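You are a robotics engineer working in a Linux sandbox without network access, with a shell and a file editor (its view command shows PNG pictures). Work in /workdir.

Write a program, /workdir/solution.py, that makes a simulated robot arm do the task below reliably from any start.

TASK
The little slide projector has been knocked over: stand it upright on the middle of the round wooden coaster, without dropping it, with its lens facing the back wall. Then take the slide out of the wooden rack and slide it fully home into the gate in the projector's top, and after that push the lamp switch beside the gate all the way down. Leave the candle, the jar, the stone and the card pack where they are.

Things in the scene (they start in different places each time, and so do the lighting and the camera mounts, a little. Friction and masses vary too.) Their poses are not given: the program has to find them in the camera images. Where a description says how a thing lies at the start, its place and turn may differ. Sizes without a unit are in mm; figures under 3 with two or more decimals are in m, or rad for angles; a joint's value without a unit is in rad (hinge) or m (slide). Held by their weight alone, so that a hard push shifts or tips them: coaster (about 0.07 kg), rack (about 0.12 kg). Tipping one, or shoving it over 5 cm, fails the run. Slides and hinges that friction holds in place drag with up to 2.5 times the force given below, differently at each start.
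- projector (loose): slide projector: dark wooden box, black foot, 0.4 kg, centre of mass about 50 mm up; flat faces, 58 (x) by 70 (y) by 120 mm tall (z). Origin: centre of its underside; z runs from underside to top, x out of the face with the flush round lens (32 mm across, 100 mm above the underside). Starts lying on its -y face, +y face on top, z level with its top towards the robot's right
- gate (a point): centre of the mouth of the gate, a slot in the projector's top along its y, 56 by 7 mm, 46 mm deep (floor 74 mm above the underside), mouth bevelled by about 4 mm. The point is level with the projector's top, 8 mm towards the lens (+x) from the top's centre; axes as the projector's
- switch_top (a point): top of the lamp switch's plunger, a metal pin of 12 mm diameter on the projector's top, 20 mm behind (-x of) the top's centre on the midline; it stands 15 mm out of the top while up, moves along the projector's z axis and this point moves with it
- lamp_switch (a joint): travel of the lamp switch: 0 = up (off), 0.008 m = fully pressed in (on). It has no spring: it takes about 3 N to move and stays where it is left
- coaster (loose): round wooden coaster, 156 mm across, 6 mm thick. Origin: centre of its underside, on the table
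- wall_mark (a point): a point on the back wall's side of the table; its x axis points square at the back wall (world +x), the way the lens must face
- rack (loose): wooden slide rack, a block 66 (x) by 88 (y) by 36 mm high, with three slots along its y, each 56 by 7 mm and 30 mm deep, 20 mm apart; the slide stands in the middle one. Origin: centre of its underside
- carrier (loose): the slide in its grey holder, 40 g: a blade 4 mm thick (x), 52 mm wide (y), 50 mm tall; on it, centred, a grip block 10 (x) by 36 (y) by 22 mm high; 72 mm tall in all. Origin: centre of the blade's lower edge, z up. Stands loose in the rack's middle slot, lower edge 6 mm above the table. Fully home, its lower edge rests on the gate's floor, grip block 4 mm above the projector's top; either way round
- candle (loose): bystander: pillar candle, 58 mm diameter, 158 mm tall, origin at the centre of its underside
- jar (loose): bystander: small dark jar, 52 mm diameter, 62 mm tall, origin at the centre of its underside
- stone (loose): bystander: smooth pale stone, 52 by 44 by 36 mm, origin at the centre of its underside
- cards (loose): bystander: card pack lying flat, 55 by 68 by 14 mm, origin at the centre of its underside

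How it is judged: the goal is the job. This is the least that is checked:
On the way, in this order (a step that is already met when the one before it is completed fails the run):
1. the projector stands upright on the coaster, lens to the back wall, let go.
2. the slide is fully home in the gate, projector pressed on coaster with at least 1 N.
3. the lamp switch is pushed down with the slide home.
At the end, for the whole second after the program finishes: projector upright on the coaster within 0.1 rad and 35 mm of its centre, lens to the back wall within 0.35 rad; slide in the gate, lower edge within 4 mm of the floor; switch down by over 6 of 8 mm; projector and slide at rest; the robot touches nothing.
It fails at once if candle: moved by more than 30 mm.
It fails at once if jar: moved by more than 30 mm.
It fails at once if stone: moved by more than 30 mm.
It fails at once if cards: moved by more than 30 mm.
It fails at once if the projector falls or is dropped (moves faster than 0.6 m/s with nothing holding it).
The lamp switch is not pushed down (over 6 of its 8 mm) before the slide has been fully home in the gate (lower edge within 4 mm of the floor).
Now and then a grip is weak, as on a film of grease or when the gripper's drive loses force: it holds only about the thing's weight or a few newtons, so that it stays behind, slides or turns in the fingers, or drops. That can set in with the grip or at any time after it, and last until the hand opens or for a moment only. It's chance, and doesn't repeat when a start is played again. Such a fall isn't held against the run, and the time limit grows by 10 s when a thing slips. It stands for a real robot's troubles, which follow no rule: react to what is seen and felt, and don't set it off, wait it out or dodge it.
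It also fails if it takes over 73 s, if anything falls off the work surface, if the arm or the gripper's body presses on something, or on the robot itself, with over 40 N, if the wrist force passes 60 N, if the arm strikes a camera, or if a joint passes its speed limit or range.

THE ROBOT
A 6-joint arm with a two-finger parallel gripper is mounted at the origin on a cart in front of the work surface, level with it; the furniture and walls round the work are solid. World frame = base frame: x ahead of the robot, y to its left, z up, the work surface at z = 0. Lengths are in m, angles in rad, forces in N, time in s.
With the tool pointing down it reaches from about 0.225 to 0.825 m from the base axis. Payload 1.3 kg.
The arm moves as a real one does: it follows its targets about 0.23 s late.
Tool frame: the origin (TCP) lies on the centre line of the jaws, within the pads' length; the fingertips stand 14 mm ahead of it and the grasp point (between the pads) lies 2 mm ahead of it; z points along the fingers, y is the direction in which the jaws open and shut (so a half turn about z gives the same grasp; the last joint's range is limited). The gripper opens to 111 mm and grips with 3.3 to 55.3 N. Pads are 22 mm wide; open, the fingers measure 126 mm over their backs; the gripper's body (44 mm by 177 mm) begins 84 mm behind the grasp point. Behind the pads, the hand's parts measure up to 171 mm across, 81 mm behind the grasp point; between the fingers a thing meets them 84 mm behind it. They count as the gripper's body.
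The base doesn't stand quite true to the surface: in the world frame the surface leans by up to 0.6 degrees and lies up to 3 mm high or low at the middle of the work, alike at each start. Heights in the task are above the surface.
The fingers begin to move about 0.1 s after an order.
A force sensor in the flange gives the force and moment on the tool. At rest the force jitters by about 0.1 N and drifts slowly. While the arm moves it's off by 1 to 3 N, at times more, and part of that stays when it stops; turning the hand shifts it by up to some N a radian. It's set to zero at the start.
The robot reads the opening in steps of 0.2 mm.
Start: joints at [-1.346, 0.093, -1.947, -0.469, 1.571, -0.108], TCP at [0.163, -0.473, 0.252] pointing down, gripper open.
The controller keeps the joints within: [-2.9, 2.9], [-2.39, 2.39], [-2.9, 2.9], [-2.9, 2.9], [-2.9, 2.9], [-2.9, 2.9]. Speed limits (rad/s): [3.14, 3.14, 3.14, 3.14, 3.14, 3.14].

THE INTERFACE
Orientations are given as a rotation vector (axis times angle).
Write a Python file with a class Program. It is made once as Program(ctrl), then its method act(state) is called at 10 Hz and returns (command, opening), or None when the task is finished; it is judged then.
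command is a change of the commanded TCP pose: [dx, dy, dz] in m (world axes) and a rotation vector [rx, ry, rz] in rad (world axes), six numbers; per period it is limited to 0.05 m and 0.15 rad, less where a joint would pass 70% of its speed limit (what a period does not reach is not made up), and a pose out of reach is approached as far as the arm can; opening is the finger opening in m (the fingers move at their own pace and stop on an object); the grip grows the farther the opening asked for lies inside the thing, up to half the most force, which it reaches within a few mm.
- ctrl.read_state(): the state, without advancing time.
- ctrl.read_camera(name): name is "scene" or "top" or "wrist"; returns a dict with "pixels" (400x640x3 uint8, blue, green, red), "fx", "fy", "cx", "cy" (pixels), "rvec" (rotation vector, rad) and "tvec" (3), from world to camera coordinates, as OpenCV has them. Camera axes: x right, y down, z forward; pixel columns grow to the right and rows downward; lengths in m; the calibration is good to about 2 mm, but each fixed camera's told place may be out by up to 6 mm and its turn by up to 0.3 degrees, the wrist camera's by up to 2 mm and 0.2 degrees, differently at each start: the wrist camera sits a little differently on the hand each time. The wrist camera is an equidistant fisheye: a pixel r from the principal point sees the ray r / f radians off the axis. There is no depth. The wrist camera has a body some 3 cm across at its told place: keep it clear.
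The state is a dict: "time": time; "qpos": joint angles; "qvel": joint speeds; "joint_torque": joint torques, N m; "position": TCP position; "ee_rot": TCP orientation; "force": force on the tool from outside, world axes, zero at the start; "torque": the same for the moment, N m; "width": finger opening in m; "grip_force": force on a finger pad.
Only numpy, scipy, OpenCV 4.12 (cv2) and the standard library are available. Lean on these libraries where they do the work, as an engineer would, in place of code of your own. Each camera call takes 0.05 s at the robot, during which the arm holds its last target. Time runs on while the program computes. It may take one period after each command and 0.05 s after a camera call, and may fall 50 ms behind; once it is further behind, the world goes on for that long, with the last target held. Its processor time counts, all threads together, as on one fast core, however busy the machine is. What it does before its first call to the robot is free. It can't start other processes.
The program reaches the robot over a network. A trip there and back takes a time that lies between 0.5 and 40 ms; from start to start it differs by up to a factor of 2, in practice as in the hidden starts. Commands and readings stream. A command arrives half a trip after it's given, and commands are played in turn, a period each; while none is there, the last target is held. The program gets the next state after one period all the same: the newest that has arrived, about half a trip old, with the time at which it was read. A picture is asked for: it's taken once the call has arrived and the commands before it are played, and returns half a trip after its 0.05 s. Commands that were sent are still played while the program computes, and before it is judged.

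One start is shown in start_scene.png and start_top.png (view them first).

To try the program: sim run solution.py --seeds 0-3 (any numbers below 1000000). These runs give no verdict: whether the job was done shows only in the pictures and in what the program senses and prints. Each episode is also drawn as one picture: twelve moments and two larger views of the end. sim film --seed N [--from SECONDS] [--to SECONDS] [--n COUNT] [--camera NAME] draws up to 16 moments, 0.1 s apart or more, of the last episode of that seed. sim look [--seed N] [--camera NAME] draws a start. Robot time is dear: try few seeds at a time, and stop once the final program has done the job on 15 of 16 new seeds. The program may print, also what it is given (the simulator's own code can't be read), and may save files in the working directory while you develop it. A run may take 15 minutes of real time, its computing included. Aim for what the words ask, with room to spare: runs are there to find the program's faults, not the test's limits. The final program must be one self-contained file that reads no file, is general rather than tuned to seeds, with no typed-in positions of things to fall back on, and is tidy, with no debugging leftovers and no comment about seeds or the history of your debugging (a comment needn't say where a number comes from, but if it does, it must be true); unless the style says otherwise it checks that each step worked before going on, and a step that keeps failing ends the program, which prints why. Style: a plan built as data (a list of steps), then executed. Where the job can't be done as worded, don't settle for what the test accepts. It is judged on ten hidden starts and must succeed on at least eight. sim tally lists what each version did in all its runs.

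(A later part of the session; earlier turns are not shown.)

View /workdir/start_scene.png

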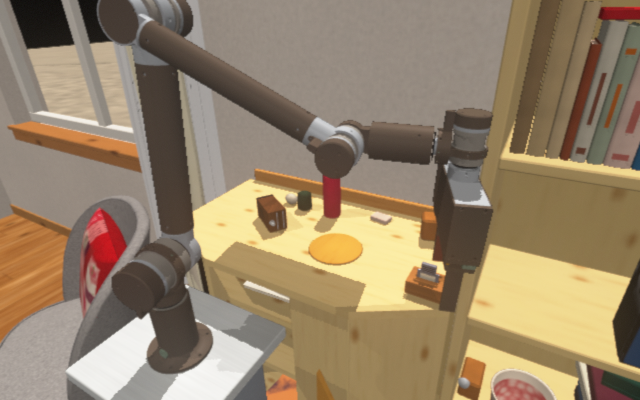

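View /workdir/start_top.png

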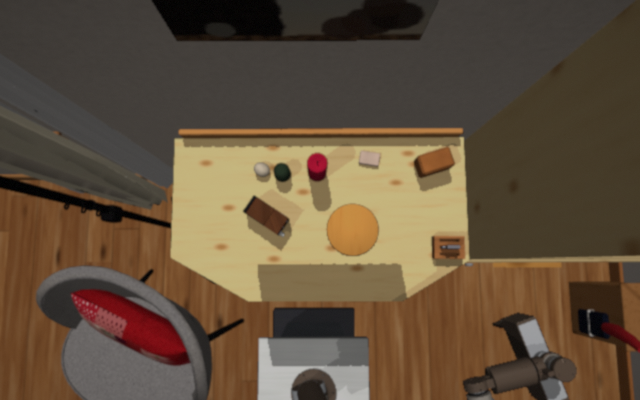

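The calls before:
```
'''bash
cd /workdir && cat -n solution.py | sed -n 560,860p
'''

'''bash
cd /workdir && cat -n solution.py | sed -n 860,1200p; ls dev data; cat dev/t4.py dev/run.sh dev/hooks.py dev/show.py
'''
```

```text
   560	        fit = self.refine(shape, expected, IN_HAND, self.tool)
   561	        if fit.score > 0.7:
   562	            return fit
   563	        x, z, angle = grid(np.linspace(-0.018, 0.018, 5), np.linspace(-0.006, 0.03, 5), np.arange(-1.65, 1.7, 0.15)).T
   564	        poses = self.tool @ shift(np.c_[x, 0 * x, z]) @ turn(Y, angle) @ inv(self.tool) @ expected
   565	        likely = np.argsort(-self.score(shape, poses, 0.005))[:3]
   566	        others = [self.refine(shape, pose, IN_HAND * [3, 1, 4, 1, 5, 1], self.tool, (14, 8, 4, 2))
   567	                  for pose in poses[likely]]
   568	        other = max(others, key=lambda fit: fit.score)
   569	        return other if other.score > fit.score + 0.1 else fit
   570	
   571	
   572	DESK_SPOTS = np.array([spot for spot in grid(np.arange(0.25, 0.75, 0.01), np.arange(-0.47, 0.43, 0.01))
   573	                       if cv2.pointPolygonTest(DESK, tuple(spot), True) > -0.015])
   574	
   575	
   576	# ---------------------------------------------------------------- moving
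   577	
   578	class Arm:
   579	    """Motion primitives. Each is a generator that yields one (command, opening) per period."""
   580	
   581	    def __init__(self):
   582	        self.target = forward(START_JOINTS)[2]
   583	        self.opening = 0.1
   584	        self.held_width = None
   585	        self.state = None
   586	        self.forces = deque(maxlen=4)
   587	
   588	    def update(self, state):
   589	        self.state = state
   590	        self.forces.append(np.array(state["force"]))
   591	
   592	    @property
   593	    def pose(self):
   594	        return shift(self.state["position"]) @ spin(self.state["ee_rot"])
   595	
   596	    def send(self, pose):
   597	        command = np.r_[pose[:3, 3] - self.target[:3, 3], rotvec_between(self.target, pose)]
   598	        self.target = pose
   599	        yield command, self.opening
   600	        if self.held_width and self.state["width"] < self.held_width - 0.004:
   601	            self.held_width = None
   602	            raise Setback("it slipped out of the fingers")
   603	
   604	    def wait(self, periods):
   605	        for _ in range(periods):
   606	            yield from self.send(self.target)
   607	
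   608	    def settle(self, tolerance=0.002):
   609	        for _ in range(8):
   610	            if (norm(self.pose[:3, 3] - self.target[:3, 3]) < tolerance
   611	                    and norm(rotvec_between(self.pose, self.target)) < 5 * tolerance):
   612	                return
   613	            yield from self.wait(1)
   614	
   615	    def move(self, end, shape=(), speed=0.45):
   616	        """Follow a curve (a straight line by default) with smooth ends, and stop at a bump."""
   617	        start, along = self.target, np.linspace(0, 1, 41)
   618	        poses = curve(start, end, along, *shape)
   619	        durations = np.max([norm(np.diff(poses[:, :3, 3], axis=0), axis=1) / speed,
   620	                            norm(rotvec_between(poses[:-1], poses[1:]), axis=1) / 1.35,
   621	                            abs(np.diff(inverse(poses), axis=0)).max(1) / 1.7], 0) + 1e-6
   622	        clock = np.r_[0, np.cumsum(durations)]
   623	        ramp = [1, 2, 2, 1] if clock[-1] > 0.3 else [1, 2, 1]
   624	        progress = np.cumsum(np.convolve(np.ones(int(np.ceil(clock[-1] / PERIOD))), ramp))
   625	        for pose in curve(start, end, np.interp(progress / progress[-1] * clock[-1], clock, along), *shape):
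   626	            yield from self.send(pose)
   627	            jolt = self.forces[-1] - self.forces[0]
   628	            jolt[2] = max(jolt[2], 0)    # a drop is only the load coming off after a push
   629	            if norm(jolt) > 18 and jolt @ (pose - self.pose)[:3, 3] < 0:
   630	                yield from self.send(frame(pose[:3, :3], self.pose[:3, 3]))
   631	                raise Setback("the hand bumped into something")
   632	
   633	    def rise(self, height, speed=0.3):
   634	        yield from self.move(raised(self.target, height), speed=speed)
   635	
   636	    def descend(self, stages, limit):
   637	        """Go straight down through stages (height, speed) until the force grows by `limit`.
   638	
   639	        The wrist gives way sideways under load, so the line is held by feedback.
   640	        Returns the height of the tool at the contact, or None if there was none.
   641	        """
   642	        yield from self.settle()
   643	        line, baseline = self.target.copy(), np.mean(list(self.forces)[-2:], 0)[2]
   644	        heights, trim = [line[2, 3]], np.zeros(3)
   645	        for bottom, speed in stages:
   646	            while heights[-1] > bottom:
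   647	                heights.append(max(heights[-1] - speed * PERIOD, bottom))
   648	        for height in heights[1:] + heights[-1:] * 3:
   649	            trim[:2] = np.clip(trim[:2] + 0.2 * (line - self.pose)[:2, 3], -0.004, 0.004)
   650	            yield from self.send(shift(trim) @ raised(line, height - line[2, 3]))
   651	            if self.forces[-1][2] - baseline > limit:
   652	                contact = self.pose[2, 3]
   653	                yield from self.send(raised(line, contact - line[2, 3]))
   654	                return contact
   655	        return None
   656	
   657	    def graze(self, height):
   658	        """Feel for a surface that the fingertips should meet near a tool height, and stop just clear of it."""
   659	        yield from self.descend([(height + 0.008, 0.05), (height - 0.008, 0.007)], 3)
   660	        yield from self.rise(0.0015)
   661	        yield from self.wait(3)
   662	
   663	    def set_fingers(self, opening):
   664	        """Move the fingers and wait until they have stopped."""
   665	        self.held_width, self.opening = None, opening
   666	        yield from self.wait(2)
   667	        for _ in range(10):
   668	            before = self.state["width"]
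   669	            yield from self.wait(1)
   670	            if abs(self.state["width"] - before) < 0.0005 or abs(self.state["width"] - opening) < 0.001:
   671	                return
   672	
   673	
   674	# ---------------------------------------------------------------- the job
   675	
   676	class Job:
   677	    """What is known of the scene, and the steps that change it."""
   678	
   679	    def __init__(self, ctrl):
   680	        self.ctrl, self.arm = ctrl, Arm()
   681	        self.poses = {}          # last known pose of each thing
   682	        self.lost = set()        # things that have moved unseen since
   683	        self.holding = None      # name of the thing in the hand
   684	        self.in_hand = None      # its pose in the tool frame
   685	        self.goal = None         # where it is to go
   686	        self.felt_home = False
   687	        self.top_camera_checked = False
   688	
   689	    # -- what is known
   690	
   691	    def obstacles(self, *ignored):
   692	        return [FLOOR] + FURNITURE + [
   693	            SHAPES[name].obstacle(pose, MARGINS.get(name, 0.0))
   694	            for name, pose in self.poses.items() if name not in (*ignored, *self.lost, self.holding)]
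   695	
   696	    def free_spots(self, *ignored, room=0.0):
   697	        points = np.c_[DESK_SPOTS, np.zeros(len(DESK_SPOTS))]
   698	        return DESK_SPOTS[distances(points, self.obstacles(*ignored)[1:]).min(1) > room]
   699	
   700	    def spheres(self):
   701	        load = moved(self.in_hand, SHAPES[self.holding].hull) if self.holding else NO_LOAD
   702	        return hand_spheres(self.arm.held_width or max(self.arm.opening, self.arm.state["width"]), load)
   703	
   704	    def on_coaster(self, yaw=0.0):
   705	        return SHAPES["projector"].resting(*self.poses["coaster"][:2, 3], yaw, level=COASTER_TOP)
   706	
   707	    def projector_laid_down(self, pose):
   708	        """The resting pose, on the coaster or the desk, that is nearest to a pose of the projector."""
   709	        shape = SHAPES["projector"]
   710	        over_coaster = norm((shape.middle(pose) - self.poses["coaster"][:3, 3])[:2]) < SHAPES["coaster"].size[0] / 2
   711	        return shape.laid_down(pose, COASTER_TOP * over_coaster)
   712	
   713	    def projector_stands(self, within=0.015, facing=0.12):
   714	        pose = self.poses["projector"]
   715	        return ("projector" not in self.lost and tilt(pose[:3, 2]) < 0.07 and abs(heading(pose)) < facing
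   716	                and norm((pose - self.poses["coaster"])[:2, 3]) < within)
   717	
   718	    def slot_of_slide(self, name):
   719	        """The pose of the slot of the rack or of the projector in which the slide stands, or None."""
   720	        for slot in self.poses[name] @ SLOTS[name]:
   721	            if "slide" not in (self.holding, *self.lost) and norm((slot - self.poses["slide"])[:3, 3]) < 0.008:
   722	                return slot
   723	        return None
   724	
   725	    def slide_in_gate(self):
   726	        return self.slot_of_slide("projector") is not None
   727	
   728	    # -- going and looking
   729	
   730	    def travel(self, end, *ignored):
   731	        shape = choose_route(self.arm.target, end, self.spheres(), self.obstacles(*ignored))
   732	        if not shape:
   733	            raise Setback("there is no clear route")
   734	        yield from self.arm.move(end, shape, speed=0.3 if self.holding else 0.45)
   735	
   736	    def travel_to_best(self, poses, costs, purpose):
   737	        """Go to the cheapest of the poses to which there is a route."""
   738	        for index in np.argsort(costs)[:min(np.isfinite(costs).sum(), 12)]:
   739	            shape = choose_route(self.arm.target, poses[index], self.spheres(), self.obstacles())
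   740	            if shape:
   741	                yield from self.arm.move(poses[index], shape)
   742	                return
   743	        raise Setback(f"there is no room to {purpose}")
   744	
   745	    def wrist_view(self):
   746	        yield from self.arm.settle(0.003)
   747	        shot = self.ctrl.read_camera("wrist")
   748	        state = self.ctrl.read_state()
   749	        return View(shot, shift(state["position"]) @ spin(state["ee_rot"]), state["width"])
   750	
   751	    def look_at(self, point, height=0.08, then=None):
   752	        """Take a picture from above a point, from a pose that is on the way to the tool pose `then`."""
   753	        point = np.clip(point, (0.3, -0.4, 0), (0.66, 0.38, 1))
   754	        yaw, extra = grid(np.arange(24) * np.pi / 12, (0, 0.04, 0.08, 0.12)).T
   755	        poses = shift(point + np.outer(height + extra, Z)) @ turn(Z, yaw) @ POINTING_DOWN @ shift(-0.05 * X)
   756	        costs = crowding(poses, self.spheres(), self.obstacles()) + effort(self.arm.target, poses) + 8 * extra
   757	        if then is not None:
   758	            costs += 1.3 * effort(poses, then)
   759	        yield from self.travel_to_best(poses, costs, "look")
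   760	        return (yield from self.wrist_view())
   761	
   762	    def hunt(self, name, faces, levels):
   763	        """Find a thing that has got away: look from high up where it was, then over both halves of the desk."""
   764	        shape, best = SHAPES[name], Fit(None, SURE_FIT)
   765	        self.lost.add(name)
   766	        self.arm.opening = 0.11
   767	        for x, y in (np.clip(self.poses[name][:2, 3], (0.38, -0.3), 0.6), (0.5, 0.2), (0.5, -0.2)):
   768	            view = yield from self.look_at(np.array([x, y, 0]), 0.24)
   769	            for bystander in MARGINS.keys() & self.poses.keys():
   770	                view.cover(SHAPES[bystander], self.poses[bystander])
   771	            for spots, level in levels:
   772	                fit = view.search(shape, spots, faces, level)
   773	                if fit.score > best.score and (name != "slide" or view.shows_slide(fit.pose)):
   774	                    best = fit
   775	            if best.pose is not None:
   776	                self.poses[name] = best.pose
   777	                self.lost.remove(name)
   778	                return
   779	        raise Setback(f"the {name} is nowhere to be seen")
   780	
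   781	    def update(self, view, name, any_way=False):
   782	        """Fit a thing near its last known pose; tells whether it is still there."""
   783	        fit = (view.fit_any_way if any_way else view.fit_resting)(SHAPES[name], self.poses[name])
   784	        if fit.score > GOOD_FIT:
   785	            self.poses[name] = fit.pose
   786	        return fit.score > GOOD_FIT
   787	
   788	    def update_slide_in(self, view, name):
   789	        """Fit the slide in a slot of the rack or of the projector; tells whether it stands in one."""
   790	        rim = self.poses[name][2, 3] + SHAPES[name].size[2]
   791	        for slot in self.poses[name] @ SLOTS[name]:
   792	            fit = view.refine(SHAPES["slide"], slot, IN_SLOT, slot @ shift(0.015 * Z), (5, 3, 2), above=rim)
   793	            if fit.score > FAIR_FIT and view.shows_slide(fit.pose):
   794	                self.poses["slide"] = fit.pose
   795	                self.lost.discard("slide")
   796	                return True
   797	        self.lost.add("slide")
   798	        return False
   799	
   800	    # -- handling
   801	
   802	    def choose_grasp(self, name, pose, goals):
   803	        """The Transfer to one of the goals that leaves the hand most room; its cost is infinite if none does."""
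   804	        grasps = GRASPS[name]
   805	        holds, best = np.array([grasp.pose for grasp in grasps]), Transfer(np.inf, None, None)
   806	        spheres = hand_spheres(0.088 if name == "projector" else 0.055, NO_LOAD)
   807	
   808	        def cost_at(tools, obstacles):
   809	            slants = tilt(-tools[:, :3, 2])
   810	            costs, usable = np.full(len(tools), np.inf), slants < (1.35 if name == "projector" else 1.07)
   811	            if usable.any():
   812	                costs[usable] = slants[usable] ** 2 + np.maximum(
   813	                    *(crowding(raised(tools[usable], height), spheres, obstacles) for height in (0, 0.07)))
   814	            return costs
   815	
   816	        picks = pose @ holds
   817	        pick_costs = (cost_at(picks, self.obstacles(name)) + [grasp.cost for grasp in grasps]
   818	                      + 0.5 * effort(self.arm.target, picks))
   819	        for goal, goal_cost in goals:
   820	            usable = np.flatnonzero(goal_cost + pick_costs < best.cost)
   821	            if len(usable):
   822	                places = goal @ holds[usable]
   823	                around = self.obstacles(name, "projector") if goal[2, 2] > 0.9 else self.obstacles(name)
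   824	                costs = goal_cost + pick_costs[usable] + 0.5 * effort(picks[usable], places) + cost_at(places, around)
   825	                if costs.min() < best.cost:
   826	                    best = Transfer(costs.min(), grasps[usable[costs.argmin()]], goal)
   827	        return best
   828	
   829	    def upright_goals(self, name):
   830	        """Where a thing should go, as (pose, cost); the projector may also stop over facing another way."""
   831	        if name == "slide":
   832	            return [(self.poses["projector"] @ IN_GATE @ turn(Z, yaw), 0) for yaw in (0, np.pi)]
   833	        return [(self.on_coaster(yaw), 7 * (yaw != 0) + 0.6 * abs(yaw))
   834	                for yaw in np.radians([0, 30, -30, 60, -60, 90, -90, 180])]
   835	
   836	    def plan_transfer(self, name):
   837	        """Take a thing upright to its place or, if the hand has no room for that, lay it down where it has."""
   838	        pose, goals = self.poses[name], self.upright_goals(name)
   839	        direct = self.choose_grasp(name, pose, goals)
   840	        if direct.cost < 18:
   841	            return direct
   842	        spots = self.free_spots(name, room=0.075)
   843	        spots = spots[(spots[:, 0] > 0.39) & (abs(spots[:, 1]) < 0.32)]
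   844	        faces = [ON_Y_FACE] if name == "projector" else turn(Z, np.radians([0, 90, -90])) @ ON_X_FACE
   845	        faces = [face @ turn(Z, flip) for face in faces for flip in (0, np.pi)]
   846	        stopovers = [SHAPES[name].resting(*spot, face=face) for spot in spots[::len(spots) // 5 + 1] for face in faces]
   847	        onward = [(stopover, 4 + self.choose_grasp(name, stopover, goals[:3]).cost) for stopover in stopovers]
   848	        return min(direct, self.choose_grasp(name, pose, onward), key=lambda transfer: transfer.cost)
   849	
   850	    def likely_pick(self, name):
   851	        """The tool pose in which a thing will probably be taken, if that is easily told."""
   852	        grasp = self.choose_grasp(name, self.poses[name], self.upright_goals(name)).grasp
   853	        return grasp and self.poses[name] @ grasp.pose
   854	
   855	    def clear_of(self, name, tool):
   856	        """How far the tool must rise for the fingers to pass over a thing."""
   857	        top = moved(self.poses[name], SHAPES[name].hull)[:, 2].max()
   858	        return top + (0.045 if name == "projector" else 0.032) - tool[2, 3]
   859	
   860	    def take(self, name):
```

```text
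   860	    def take(self, name):
   861	        _, grasp, self.goal = self.plan_transfer(name)
   862	        if grasp is None:
   863	            raise Setback(f"there is no room to grasp the {name}")
   864	        pick = self.poses[name] @ grasp.pose
   865	        height = pick[2, 3]
   866	        self.arm.opening = grasp.width + 0.03
   867	        yield from self.travel(raised(pick, self.clear_of(name, pick)))
   868	        if name == "slide" and tilt(self.poses[name][:3, 2]) > 1:
   869	            # It lies flat and is thin: feel for what it lies on, and close just above that.
   870	            yield from self.arm.graze(height)
   871	        elif (yield from self.arm.descend([(height + 0.012, 0.1), (height, 0.06)], 8)):
   872	            raise Setback(f"a finger landed on something beside the {name}")
   873	        yield from self.arm.set_fingers(max(grasp.width - 0.015, 0))
   874	        if abs(self.arm.state["width"] - grasp.width) > 0.003:
   875	            self.lost.add(name)
   876	            raise Setback(f"the fingers closed to {self.arm.state['width'] * 1000:.0f} mm, not on the {name}")
   877	        short = (inv(self.arm.pose) @ pick)[:3, 3] * (1, 0, 1)
   878	        self.holding, self.in_hand = name, shift(short) @ inv(grasp.pose)
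   879	        self.arm.held_width = grasp.width
   880	
   881	    def let_go(self, gap):
   882	        name, self.holding = self.holding, None
   883	        self.poses[name] = self.arm.pose @ self.in_hand
   884	        yield from self.arm.set_fingers(self.arm.state["width"] + gap)
   885	        yield from self.arm.rise(max(self.clear_of(name, self.arm.target), 0.02), speed=0.2)
   886	
   887	    def regauge(self, view):
   888	        """See how the held thing sits in the fingers; returns how far its corners are from where they were thought."""
   889	        shape, before = SHAPES[self.holding], self.in_hand
   890	        fit = view.fit_in_hand(shape, view.tool @ before)
   891	        if fit.score > GOOD_FIT:
   892	            self.in_hand = seen = inv(view.tool) @ fit.pose
   893	            if norm(rotvec_between(seen, before)) < 0.04:    # no more than the camera's noise
   894	                self.in_hand = frame(before[:3, :3], seen[:3, 3] + (seen - before)[:3, :3] @ shape.centre / 2)
   895	        return norm(moved(self.in_hand, shape.hull) - moved(before, shape.hull), axis=1).max()
   896	
   897	    def grip_is_weak(self, tolerance):
   898	        view = yield from self.wrist_view()
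   899	        return self.regauge(view) > tolerance or self.arm.state["grip_force"] < FIRM_GRIP
   900	
   901	    def set_down(self, goal):
   902	        """Lower the projector into a pose, making up for any slip in the fingers, and let go once it is borne."""
   903	        for _ in range(3):
   904	            hover = raised(goal @ inv(self.in_hand), 0.02)
   905	            if np.isinf(crowding(hover[None], self.spheres(), self.obstacles())[0]):
   906	                goal = self.projector_laid_down(self.arm.pose @ self.in_hand)
   907	                hover = raised(goal @ inv(self.in_hand), 0.02)
   908	            yield from self.travel(hover, "coaster")
   909	            if self.regauge((yield from self.wrist_view())) < 0.004:
   910	                break
   911	        height = (goal @ inv(self.in_hand))[2, 3]
   912	        yield from self.arm.descend([(height + 0.005, 0.04), (height - 0.012, 0.012)], 3)
   913	        yield from self.let_go(0.025)
   914	        self.poses["projector"] = self.projector_laid_down(self.poses["projector"])
   915	
   916	    def press(self, point, travel, force):
   917	        """Push down on a point with closed fingertips; returns the height at which they met `force`, if any."""
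   918	        self.arm.opening = 0.0
   919	        offsets = np.radians([0, 20, -20, 45, -45, 90])
   920	        yaw = heading(self.poses["projector"]) + np.r_[offsets, offsets + np.pi]
   921	        poses = shift(point + FINGERTIP * Z) @ turn(Z, yaw) @ POINTING_DOWN
   922	        costs = (crowding(poses, hand_spheres(0, NO_LOAD), self.obstacles("projector", "slide"))
   923	                 + effort(self.arm.target, poses) + abs(np.r_[offsets, offsets]))
   924	        height, above = poses[0, 2, 3], max(self.clear_of("slide", poses[0]), 0.015)
   925	        yield from self.travel_to_best(raised(poses, above), costs, "press")
   926	        yield from self.arm.set_fingers(0.0)
   927	        contact = yield from self.arm.descend([(height + 0.004, 0.05), (height - travel - 0.012, 0.012)], force)
   928	        yield from self.arm.rise(above + travel)
   929	        return contact and contact - FINGERTIP
   930	
   931	    def back_off(self):
   932	        """After a setback: keep what is still held, and get the hand clear."""
   933	        if self.holding and not self.arm.held_width:
   934	            self.poses[self.holding] = self.arm.pose @ self.in_hand
   935	            self.lost.add(self.holding)
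   936	            self.holding = None
   937	        if self.holding:
   938	            yield from self.arm.rise(0.02)
   939	        elif self.arm.target[2, 3] < 0.2 and (self.lost or self.arm.target[2, 3] < 0.1):
   940	            yield from self.arm.set_fingers(min(self.arm.state["width"] + 0.02, 0.11))
   941	            yield from self.arm.rise(0.21 - self.arm.target[2, 3])
   942	
   943	    # -- the steps
   944	
   945	    def survey(self):
   946	        view = View(self.ctrl.read_camera("top"))
   947	        self.poses.clear()
   948	        for name in ("candle", "coaster", "projector", "rack", "jar", "cards", "stone"):
   949	            fit = view.search(LOADED_RACK if name == "rack" else SHAPES[name], self.free_spots(room=0.015),
   950	                              [ON_Y_FACE if name == "projector" else UPRIGHT])
   951	            if fit.score > FAIR_FIT:
   952	                self.poses[name] = fit.pose
   953	                view.cover(SHAPES[name], fit.pose)
   954	            elif name in ("cards", "stone"):    # low enough to be hidden by the candle, which is given room anyway
   955	                print(f"The top camera doesn't show the {name}.")
   956	            else:
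   957	                yield from self.arm.wait(1)
   958	                raise Setback(f"the top camera doesn't show the {name}")
   959	        self.poses["slide"] = self.poses["rack"] @ SLOTS["rack"][0]
   960	
   961	    def find_projector(self):
   962	        shape = SHAPES["projector"]
   963	        self.arm.opening = 0.1
   964	        for _ in range(2):
   965	            if "projector" in self.lost:
   966	                self.top_camera_checked = True
   967	                yield from self.hunt("projector", (UPRIGHT, ON_Y_FACE, ON_X_FACE), [(self.free_spots("coaster"), 0)])
   968	            pose = self.poses["projector"] = self.projector_laid_down(self.poses["projector"])
   969	            then = self.likely_pick("slide" if self.projector_stands(0.03, 0.3) else "projector")
   970	            # If it lies, look from beyond its top, where the gate and the switch show which way round it is.
   971	            view = yield from self.look_at(shape.middle(pose) + 0.1 * pose[:3, 2] * (1, 1, 0), 0.13, then)
   972	            if self.update(view, "projector", any_way=True):
   973	                break
   974	            self.lost.add("projector")
   975	        else:
   976	            raise Setback("the projector is not where it was seen")
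   977	        if not self.top_camera_checked:
   978	            # The top camera's error is much the same all over the desk.
   979	            error = shift((shape.middle(self.poses["projector"]) - shape.middle(pose)) * (1, 1, 0))
   980	            self.poses.update({name: error @ known for name, known in self.poses.items() if name != "projector"})
   981	            self.top_camera_checked = True
   982	        if norm((self.poses["coaster"] - pose)[:2, 3]) < 0.15:
   983	            self.update(view, "coaster")
   984	
   985	    def take_projector(self):
   986	        yield from self.take("projector")
   987	        yield from self.arm.rise(max(0.095 - self.arm.target[2, 3], 0.02), speed=0.12)
   988	        if (yield from self.grip_is_weak(0.011)):
   989	            yield from self.set_down(self.projector_laid_down(self.arm.pose @ self.in_hand))
   990	            raise Setback("the grip gave, so the projector was put down")
   991	
   992	    def stand_projector(self):
   993	        yield from self.set_down(self.goal)
   994	
   995	    def check_projector(self):
   996	        yield from self.find_projector()
   997	        if not self.projector_stands():
   998	            raise Setback("the projector does not yet stand on the coaster's middle, facing the wall")
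   999	
  1000	    def find_slide(self):
  1001	        self.arm.opening = 0.07
  1002	        for name in SLOTS:
  1003	            lost_nearby = "slide" in self.lost and norm((self.poses[name] - self.poses["slide"])[:2, 3]) < 0.09
  1004	            if lost_nearby or self.slot_of_slide(name) is not None:
  1005	                top = (self.poses[name] @ SLOTS[name][0])[:3, 3] + SLIDE_TOP * Z
  1006	                view = yield from self.look_at(top, 0.06, None if lost_nearby else self.likely_pick("slide"))
  1007	                self.update(view, name)
  1008	                if self.update_slide_in(view, name):
  1009	                    return
  1010	        if "slide" in self.lost:
  1011	            levels = [(self.free_spots("slide"), 0)]
  1012	            for name in ("coaster", "rack", "projector"):
  1013	                half = SHAPES[name].size / 2
  1014	                spots = moved(self.poses[name], grid(*(np.arange(-h, h, 0.01) for h in half[:2]), (0,)))[:, :2]
  1015	                levels.append((spots, (inv(SURFACE) @ self.poses[name])[2, 3] + 2 * half[2]))
  1016	            yield from self.hunt("slide", [ON_X_FACE], levels)
  1017	        middle = SHAPES["slide"].middle(self.poses["slide"])
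  1018	        view = yield from self.look_at(middle, 0.08, self.likely_pick("slide"))
  1019	        if not self.update(view, "slide", any_way=True):
  1020	            self.lost.add("slide")
  1021	            raise Setback("the slide is not where it was seen")
  1022	
  1023	    def take_slide(self):
  1024	        slot = self.slot_of_slide("rack")
  1025	        if slot is not None:
  1026	            # The jaws will stand it up straight, so aim at the slot, keeping the slide's place along it.
  1027	            self.poses["slide"] = slot @ shift((inv(slot) @ self.poses["slide"])[1, 3] * Y)
  1028	        yield from self.take("slide")
  1029	        origin, height = self.poses["slide"], self.arm.target[2, 3]
  1030	        yield from self.arm.rise(0.036, speed=0.12)
  1031	        if (yield from self.grip_is_weak(0.007)):
  1032	            yield from self.arm.descend([(height + 0.002, 0.04)], 3)
  1033	            yield from self.let_go(0.015)
  1034	            self.poses["slide"] = origin
  1035	            raise Setback("the grip gave, so the slide was put back")
  1036	        yield from self.arm.rise(0.02)
  1037	
  1038	    def lay_slide_down(self):
  1039	        hover = raised(self.goal @ inv(self.in_hand), 0.02)
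  1040	        yield from self.travel(hover)
  1041	        yield from self.arm.graze(hover[2, 3] - 0.02)
  1042	        yield from self.let_go(0.02)
  1043	        raise Setback("the slide had to be laid down, to be taken from another side")
  1044	
  1045	    def insert_slide(self):
  1046	        def tool_at_home():
  1047	            gate = self.poses["projector"] @ IN_GATE
  1048	            return gate @ turn(Z, np.pi * (gate[:3, 0] @ self.goal[:3, 0] < 0)) @ inv(self.in_hand)
  1049	
  1050	        depth = PROJECTOR_TOP - GATE_FLOOR
  1051	        yield from self.travel(raised(tool_at_home(), depth + 0.025))
  1052	        # Slide and gate are measured in one picture, so the camera's mounting error drops out.
  1053	        view = yield from self.wrist_view()
  1054	        self.regauge(view)
  1055	        view.cover(SHAPES["slide"], view.tool @ self.in_hand)
  1056	        self.update(view, "projector")
  1057	        yield from self.arm.move(raised(tool_at_home(), depth + 0.008), speed=0.06)
  1058	        home = tool_at_home()[2, 3]
  1059	        contact = yield from self.arm.descend([(home + depth - 0.008, 0.015), (home + 0.006, 0.05),
  1060	                                               (home - 0.007, 0.012)], 5)
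  1061	        if contact and contact > home + depth / 2:
  1062	            yield from self.arm.rise(0.015)
  1063	            raise Setback("the slide caught on the gate's rim")
  1064	        self.felt_home = bool(contact) and abs(contact - home) < 0.003
  1065	        yield from self.let_go(0.008)
  1066	
  1067	    def check_slide(self):
  1068	        self.arm.opening = 0.06
  1069	        view = yield from self.look_at(self.poses["projector"][:3, 3] + PROJECTOR_TOP * Z, 0.075)
  1070	        if not self.update(view, "projector"):
  1071	            raise Setback("the projector is not where it was stood")
  1072	        self.update(view, "coaster")
  1073	        if not self.update_slide_in(view, "projector"):
  1074	            self.felt_home = False
  1075	            raise Setback("the slide is not in the gate")
  1076	
  1077	    def push_slide_home(self):
  1078	        top = (self.poses["projector"] @ IN_GATE @ shift(SLIDE_TOP * Z))[:3, 3]
  1079	        height = yield from self.press(top + 0.006 * Z, 0.004, 7)
  1080	        if height is None or abs(height - top[2]) > 0.003:
  1081	            raise Setback("the slide does not go down to the gate's floor")
  1082	        self.felt_home = True
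  1083	
  1084	    def press_switch(self):
  1085	        top = (self.poses["projector"] @ shift([SWITCH_X, 0, SWITCH_UP]))[:3, 3]
  1086	        travel = SWITCH_UP - SWITCH_DOWN
  1087	        height = yield from self.press(top, travel, 12.5)
  1088	        if height is None or not -0.003 < height - (top[2] - travel) < 0.0012:
  1089	            raise Setback("the switch did not go down to its stop")
  1090	
  1091	    def check_result(self):
  1092	        yield from self.check_slide()
  1093	        if not self.projector_stands(0.025, 0.25):
  1094	            raise Setback("the projector has shifted on the coaster")
  1095	        pose = self.poses["projector"]
  1096	        print(f"The projector stands {norm((pose - self.poses['coaster'])[:2, 3]) * 1000:.0f} mm from the coaster's "
  1097	              f"centre, its lens {abs(heading(pose)):.2f} rad off; the slide is home and the switch is down.")
  1098	
  1099	
  1100	# action: what to do; retry: the action to go back to after a setback; done: true if the step is not needed.
  1101	Step = namedtuple("Step", "name action retry done", defaults=[lambda job: False])
  1102	
  1103	PLAN = [
  1104	    Step("survey the desk", Job.survey, Job.survey),
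  1105	    Step("find the projector", Job.find_projector, Job.find_projector),
  1106	    Step("take the projector", Job.take_projector, Job.find_projector,
  1107	         lambda job: job.holding or job.projector_stands()),
  1108	    Step("stand the projector", Job.stand_projector, Job.find_projector, lambda job: not job.holding),
  1109	    Step("check the projector", Job.check_projector, Job.find_projector),
  1110	    Step("find the slide", Job.find_slide, Job.find_slide),
  1111	    Step("take the slide", Job.take_slide, Job.find_slide, lambda job: job.holding or job.slide_in_gate()),
  1112	    Step("lay the slide down where it can be reached", Job.lay_slide_down, Job.find_slide,
  1113	         lambda job: not job.holding or job.goal[2, 2] > 0.9),
  1114	    Step("insert the slide", Job.insert_slide, Job.find_slide, Job.slide_in_gate),
  1115	    Step("check the slide", Job.check_slide, Job.find_slide),
  1116	    Step("push the slide home", Job.push_slide_home, Job.check_slide, lambda job: job.felt_home),
  1117	    Step("press the switch", Job.press_switch, Job.check_slide),
  1118	    Step("check the result", Job.check_result, Job.check_result),
  1119	]
  1120	MOST_FAILURES = 5
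  1121	
  1122	
  1123	class Program:
  1124	    def __init__(self, ctrl):
  1125	        self.job = Job(ctrl)
  1126	        self.commands = self.execute(PLAN)
  1127	
  1128	    def act(self, state):
  1129	        self.job.arm.update(state)
  1130	        return next(self.commands, None)
  1131	
  1132	    def execute(self, plan):
  1133	        job, actions = self.job, [step.action for step in plan]
  1134	        index, failures, upset = 0, Counter(), False
  1135	        while index < len(plan):
  1136	            step = plan[index]
  1137	            try:
  1138	                if upset:
  1139	                    upset = False
  1140	                    yield from job.back_off()
  1141	                if not step.done(job):
  1142	                    yield from step.action(job)
  1143	                index += 1
  1144	            except Setback as reason:
  1145	                print(f"{job.arm.state['time']:.1f} s, {step.name}: {reason}")
  1146	                failures[index] += 1
  1147	                if failures[index] == MOST_FAILURES:
  1148	                    print(f"Giving up: '{step.name}' failed {MOST_FAILURES} times.")
  1149	                    return
  1150	                upset = True
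  1151	                if not job.arm.held_width:
  1152	                    index = actions.index(step.retry)
  1153	        print(f"Done after {job.arm.state['time']:.1f} s.")
data:
layouts.pkl
probe.pkl
probe2.pkl
r_03688
r_0f68d
r_145d6
r_1a709
r_1eef3
r_23915
r_3d4d3
r_465ef
r_503ce
r_5ff35
r_650dd
r_71721
r_a0c68
r_aa628
r_aa8f8
r_b6eec
r_c74d2
r_d6b21
r_d8afa
s0.pkl
s1.pkl
s10.pkl
s11.pkl
s12.pkl
s13.pkl
s14.pkl
s15.pkl
s2.pkl
s3.pkl
s4.pkl
s5.pkl
s6.pkl
s7.pkl
s8.pkl
s9.pkl

dev:
a1.py
a2.py
a3.py
a4.py
a5.py
a6.py
a7.py
all.log
dbg.py
dbgi.py
grab.py
hooks.py
inj.log
inj_lie.py
inj_slide.py
inj_weak.py
m2.py
m3.py
m4.py
m5.py
mock.py
probe.py
probe2.py
run.sh
runi.sh
show.py
t1.py
t2.py
t3.py
t4.py
import sys,pickle,glob,os;sys.path[:0]=['/workdir','/workdir/dev']
from t1 import *
P=SHAPES['projector']
def mir(v,p):
    f=v.fit_resting(P,p);return np.array([f.score]+[v.refine(P,m,RESTING,reaches=(4,2)).score for m in P.mirrored(f.pose)[1:] if m[2,2]>-.5])
L=pickle.load(open('data/layouts.pkl','rb'))
for i in range(16):
    c,_=pickle.load(open(f'data/s{i}.pkl','rb'));p=L[i]['projector'];print(i,p[2,1].round(),np.degrees(heading(p)).round(),mir(View(c['top']),p))
for f in sorted(glob.glob('data/r_*/*.fit')):
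    v=View(*pickle.load(open(f[:-3]+'pkl','rb')))
    for nm,p,sc,ab in pickle.load(open(f,'rb')):
        if nm=='projector' and v.tool is not None and norm(P.middle(p)-v.tool[:3,3])>.04: print(f,np.degrees(heading(p)).round(),mir(v,P.laid_down(p,.006*(p[2,2]>.9))))
cd /workdir; cat solution.py dev/hooks.py > dev/dbg.py; sim run dev/dbg.py --seeds $1 | tee -a dev/all.log

import pickle as _pk, os as _os
np.set_printoptions(precision=1,suppress=True,linewidth=170)
_S={'n':0,'id':None,'job':None}
def _t(): return '%5.1f'%_S['job'].arm.state['time']
_names={id(v):k for k,v in SHAPES.items()};_names[id(LOADED_RACK)]='rack'
_vi=View.__init__
def _init(s,shot,tool=None,opening=0.):
    _vi(s,shot,tool,opening);s.n=_S['n'];_S['n']+=1
    if _S['id'] is None:
        _S['id']='%05x'%(hash(shot['tvec'].tobytes())&0xfffff);_os.makedirs('/workdir/data/r_'+_S['id'],exist_ok=True);print('ID',_S['id'])
    s.f='/workdir/data/r_%s/%02d'%(_S['id'],s.n);s.fits=[];s.depth=0
    _pk.dump((shot,tool,opening),open(s.f+'.pkl','wb'))
View.__init__=_init
def _wrapfit(m):
    old=getattr(View,m)
    def f(s,shape,*a,**k):
        s.depth+=1;r=old(s,shape,*a,**k);s.depth-=1
        if not s.depth:
            n=_names[id(shape)];s.fits.append((n,r.pose,r.score,k.get('above',-1)));_pk.dump(s.fits,open(s.f+'.fit','wb'))
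            if s.tool is not None:
                if m=='fit_in_hand':
                    d=inv(a[0])@r.pose;print(_t(),'  v%d hand'%s.n,n,'%.2f'%r.score,d[:3,3]*1000,np.degrees(rotvec_between(np.eye(4),d)))
                else: print(_t(),'  v%d'%s.n,m[:6],n,'%.2f'%r.score,r.pose[:3,3]*1000,'yaw %.1f tilt %.1f'%(np.degrees(heading(r.pose)),np.degrees(tilt(r.pose[:3,2]))))
        return r
    setattr(View,m,f)
for _m in('search','fit_resting','fit_any_way','fit_in_hand','refine'):_wrapfit(_m)
_d=Arm.descend
def _desc(s,stages,limit):
    line=s.target.copy();_S['tr']=[]
    r=yield from _d(s,stages,limit)
    if limit==5:
        tr=[(p[2,3]*1000,*((p@_S['job'].in_hand)-(line@_S['job'].in_hand))[:2,3]*1000,*f) for p,f in _S['tr']];tr=np.array(tr);tr[:,3:]-=tr[0,3:]
        print('      err x',tr[::2,1]);print('      err y',tr[::2,2]);print('      z    ',tr[::2,0].round());print('      fz   ',tr[::2,5])
    if r or len(stages)>2: print(_t(),'  contact',r and round(r*1000,1),'stages',np.array(stages)[:,0]*1000,s.forces[-1]-s.forces[0])
    return r
Arm.descend=_desc
_u=Arm.update
def _upd(s,st):
    if s.held_width and st['grip_force']<20 and s.state['grip_force']>=20: print(_t(),'  GRIP FORCE',st['grip_force'],st['width'])
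    _u(s,st);_S.setdefault('tr',[]).append((s.pose,st['force']))
Arm.update=_upd
_e=Program.execute
def _exec(s,plan):
    _S['job']=s.job;w={}
    def mk(st):
        def a(job):
            print(_t(),st.name);yield from st.action(job)
        return a
    for st in plan:w[st.action]=mk(st)
    for k in list(w):setattr(Job,k.__name__+'_orig',k)
    yield from _e(s,[st._replace(done=(lambda job,st=st:(st.done(job) or print(_t(),st.name)))) for st in plan])
Program.execute=_exec
import sys,pickle,glob,os;sys.path[:0]=['/workdir','/workdir/dev']
from t1 import *
o=[]
for f in sorted(glob.glob(f'/workdir/data/r_{sys.argv[1]}/*.pkl')):
    n=int(f[-6:-4])
    if len(sys.argv)>2 and str(n) not in sys.argv[2:]:continue
    a=pickle.load(open(f,'rb'));v=View(*a);k=1.5 if len(sys.argv)>2 else 1
    im=cv2.resize((255*(a[0]['pixels']/255.)**.75).astype('uint8'),None,fx=k,fy=k)
    if os.path.exists(f[:-3]+'fit'):
        for nm,p,sc,ab in pickle.load(open(f[:-3]+'fit','rb')):draw(im,v,SHAPES[nm],p,k,(0,255,0) if sc>.55 else (255,0,0),ab)
    o.append(cv2.putText(im,str(n),(5,30),0,1,(255,255,255),2))
c=2 if len(sys.argv)>2 else 3
while len(o)%c:o.append(o[0]*0)
cv2.imwrite('/workdir/m.png',np.vstack([np.hstack(o[i:i+c]) for i in range(0,len(o),c)]))
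```

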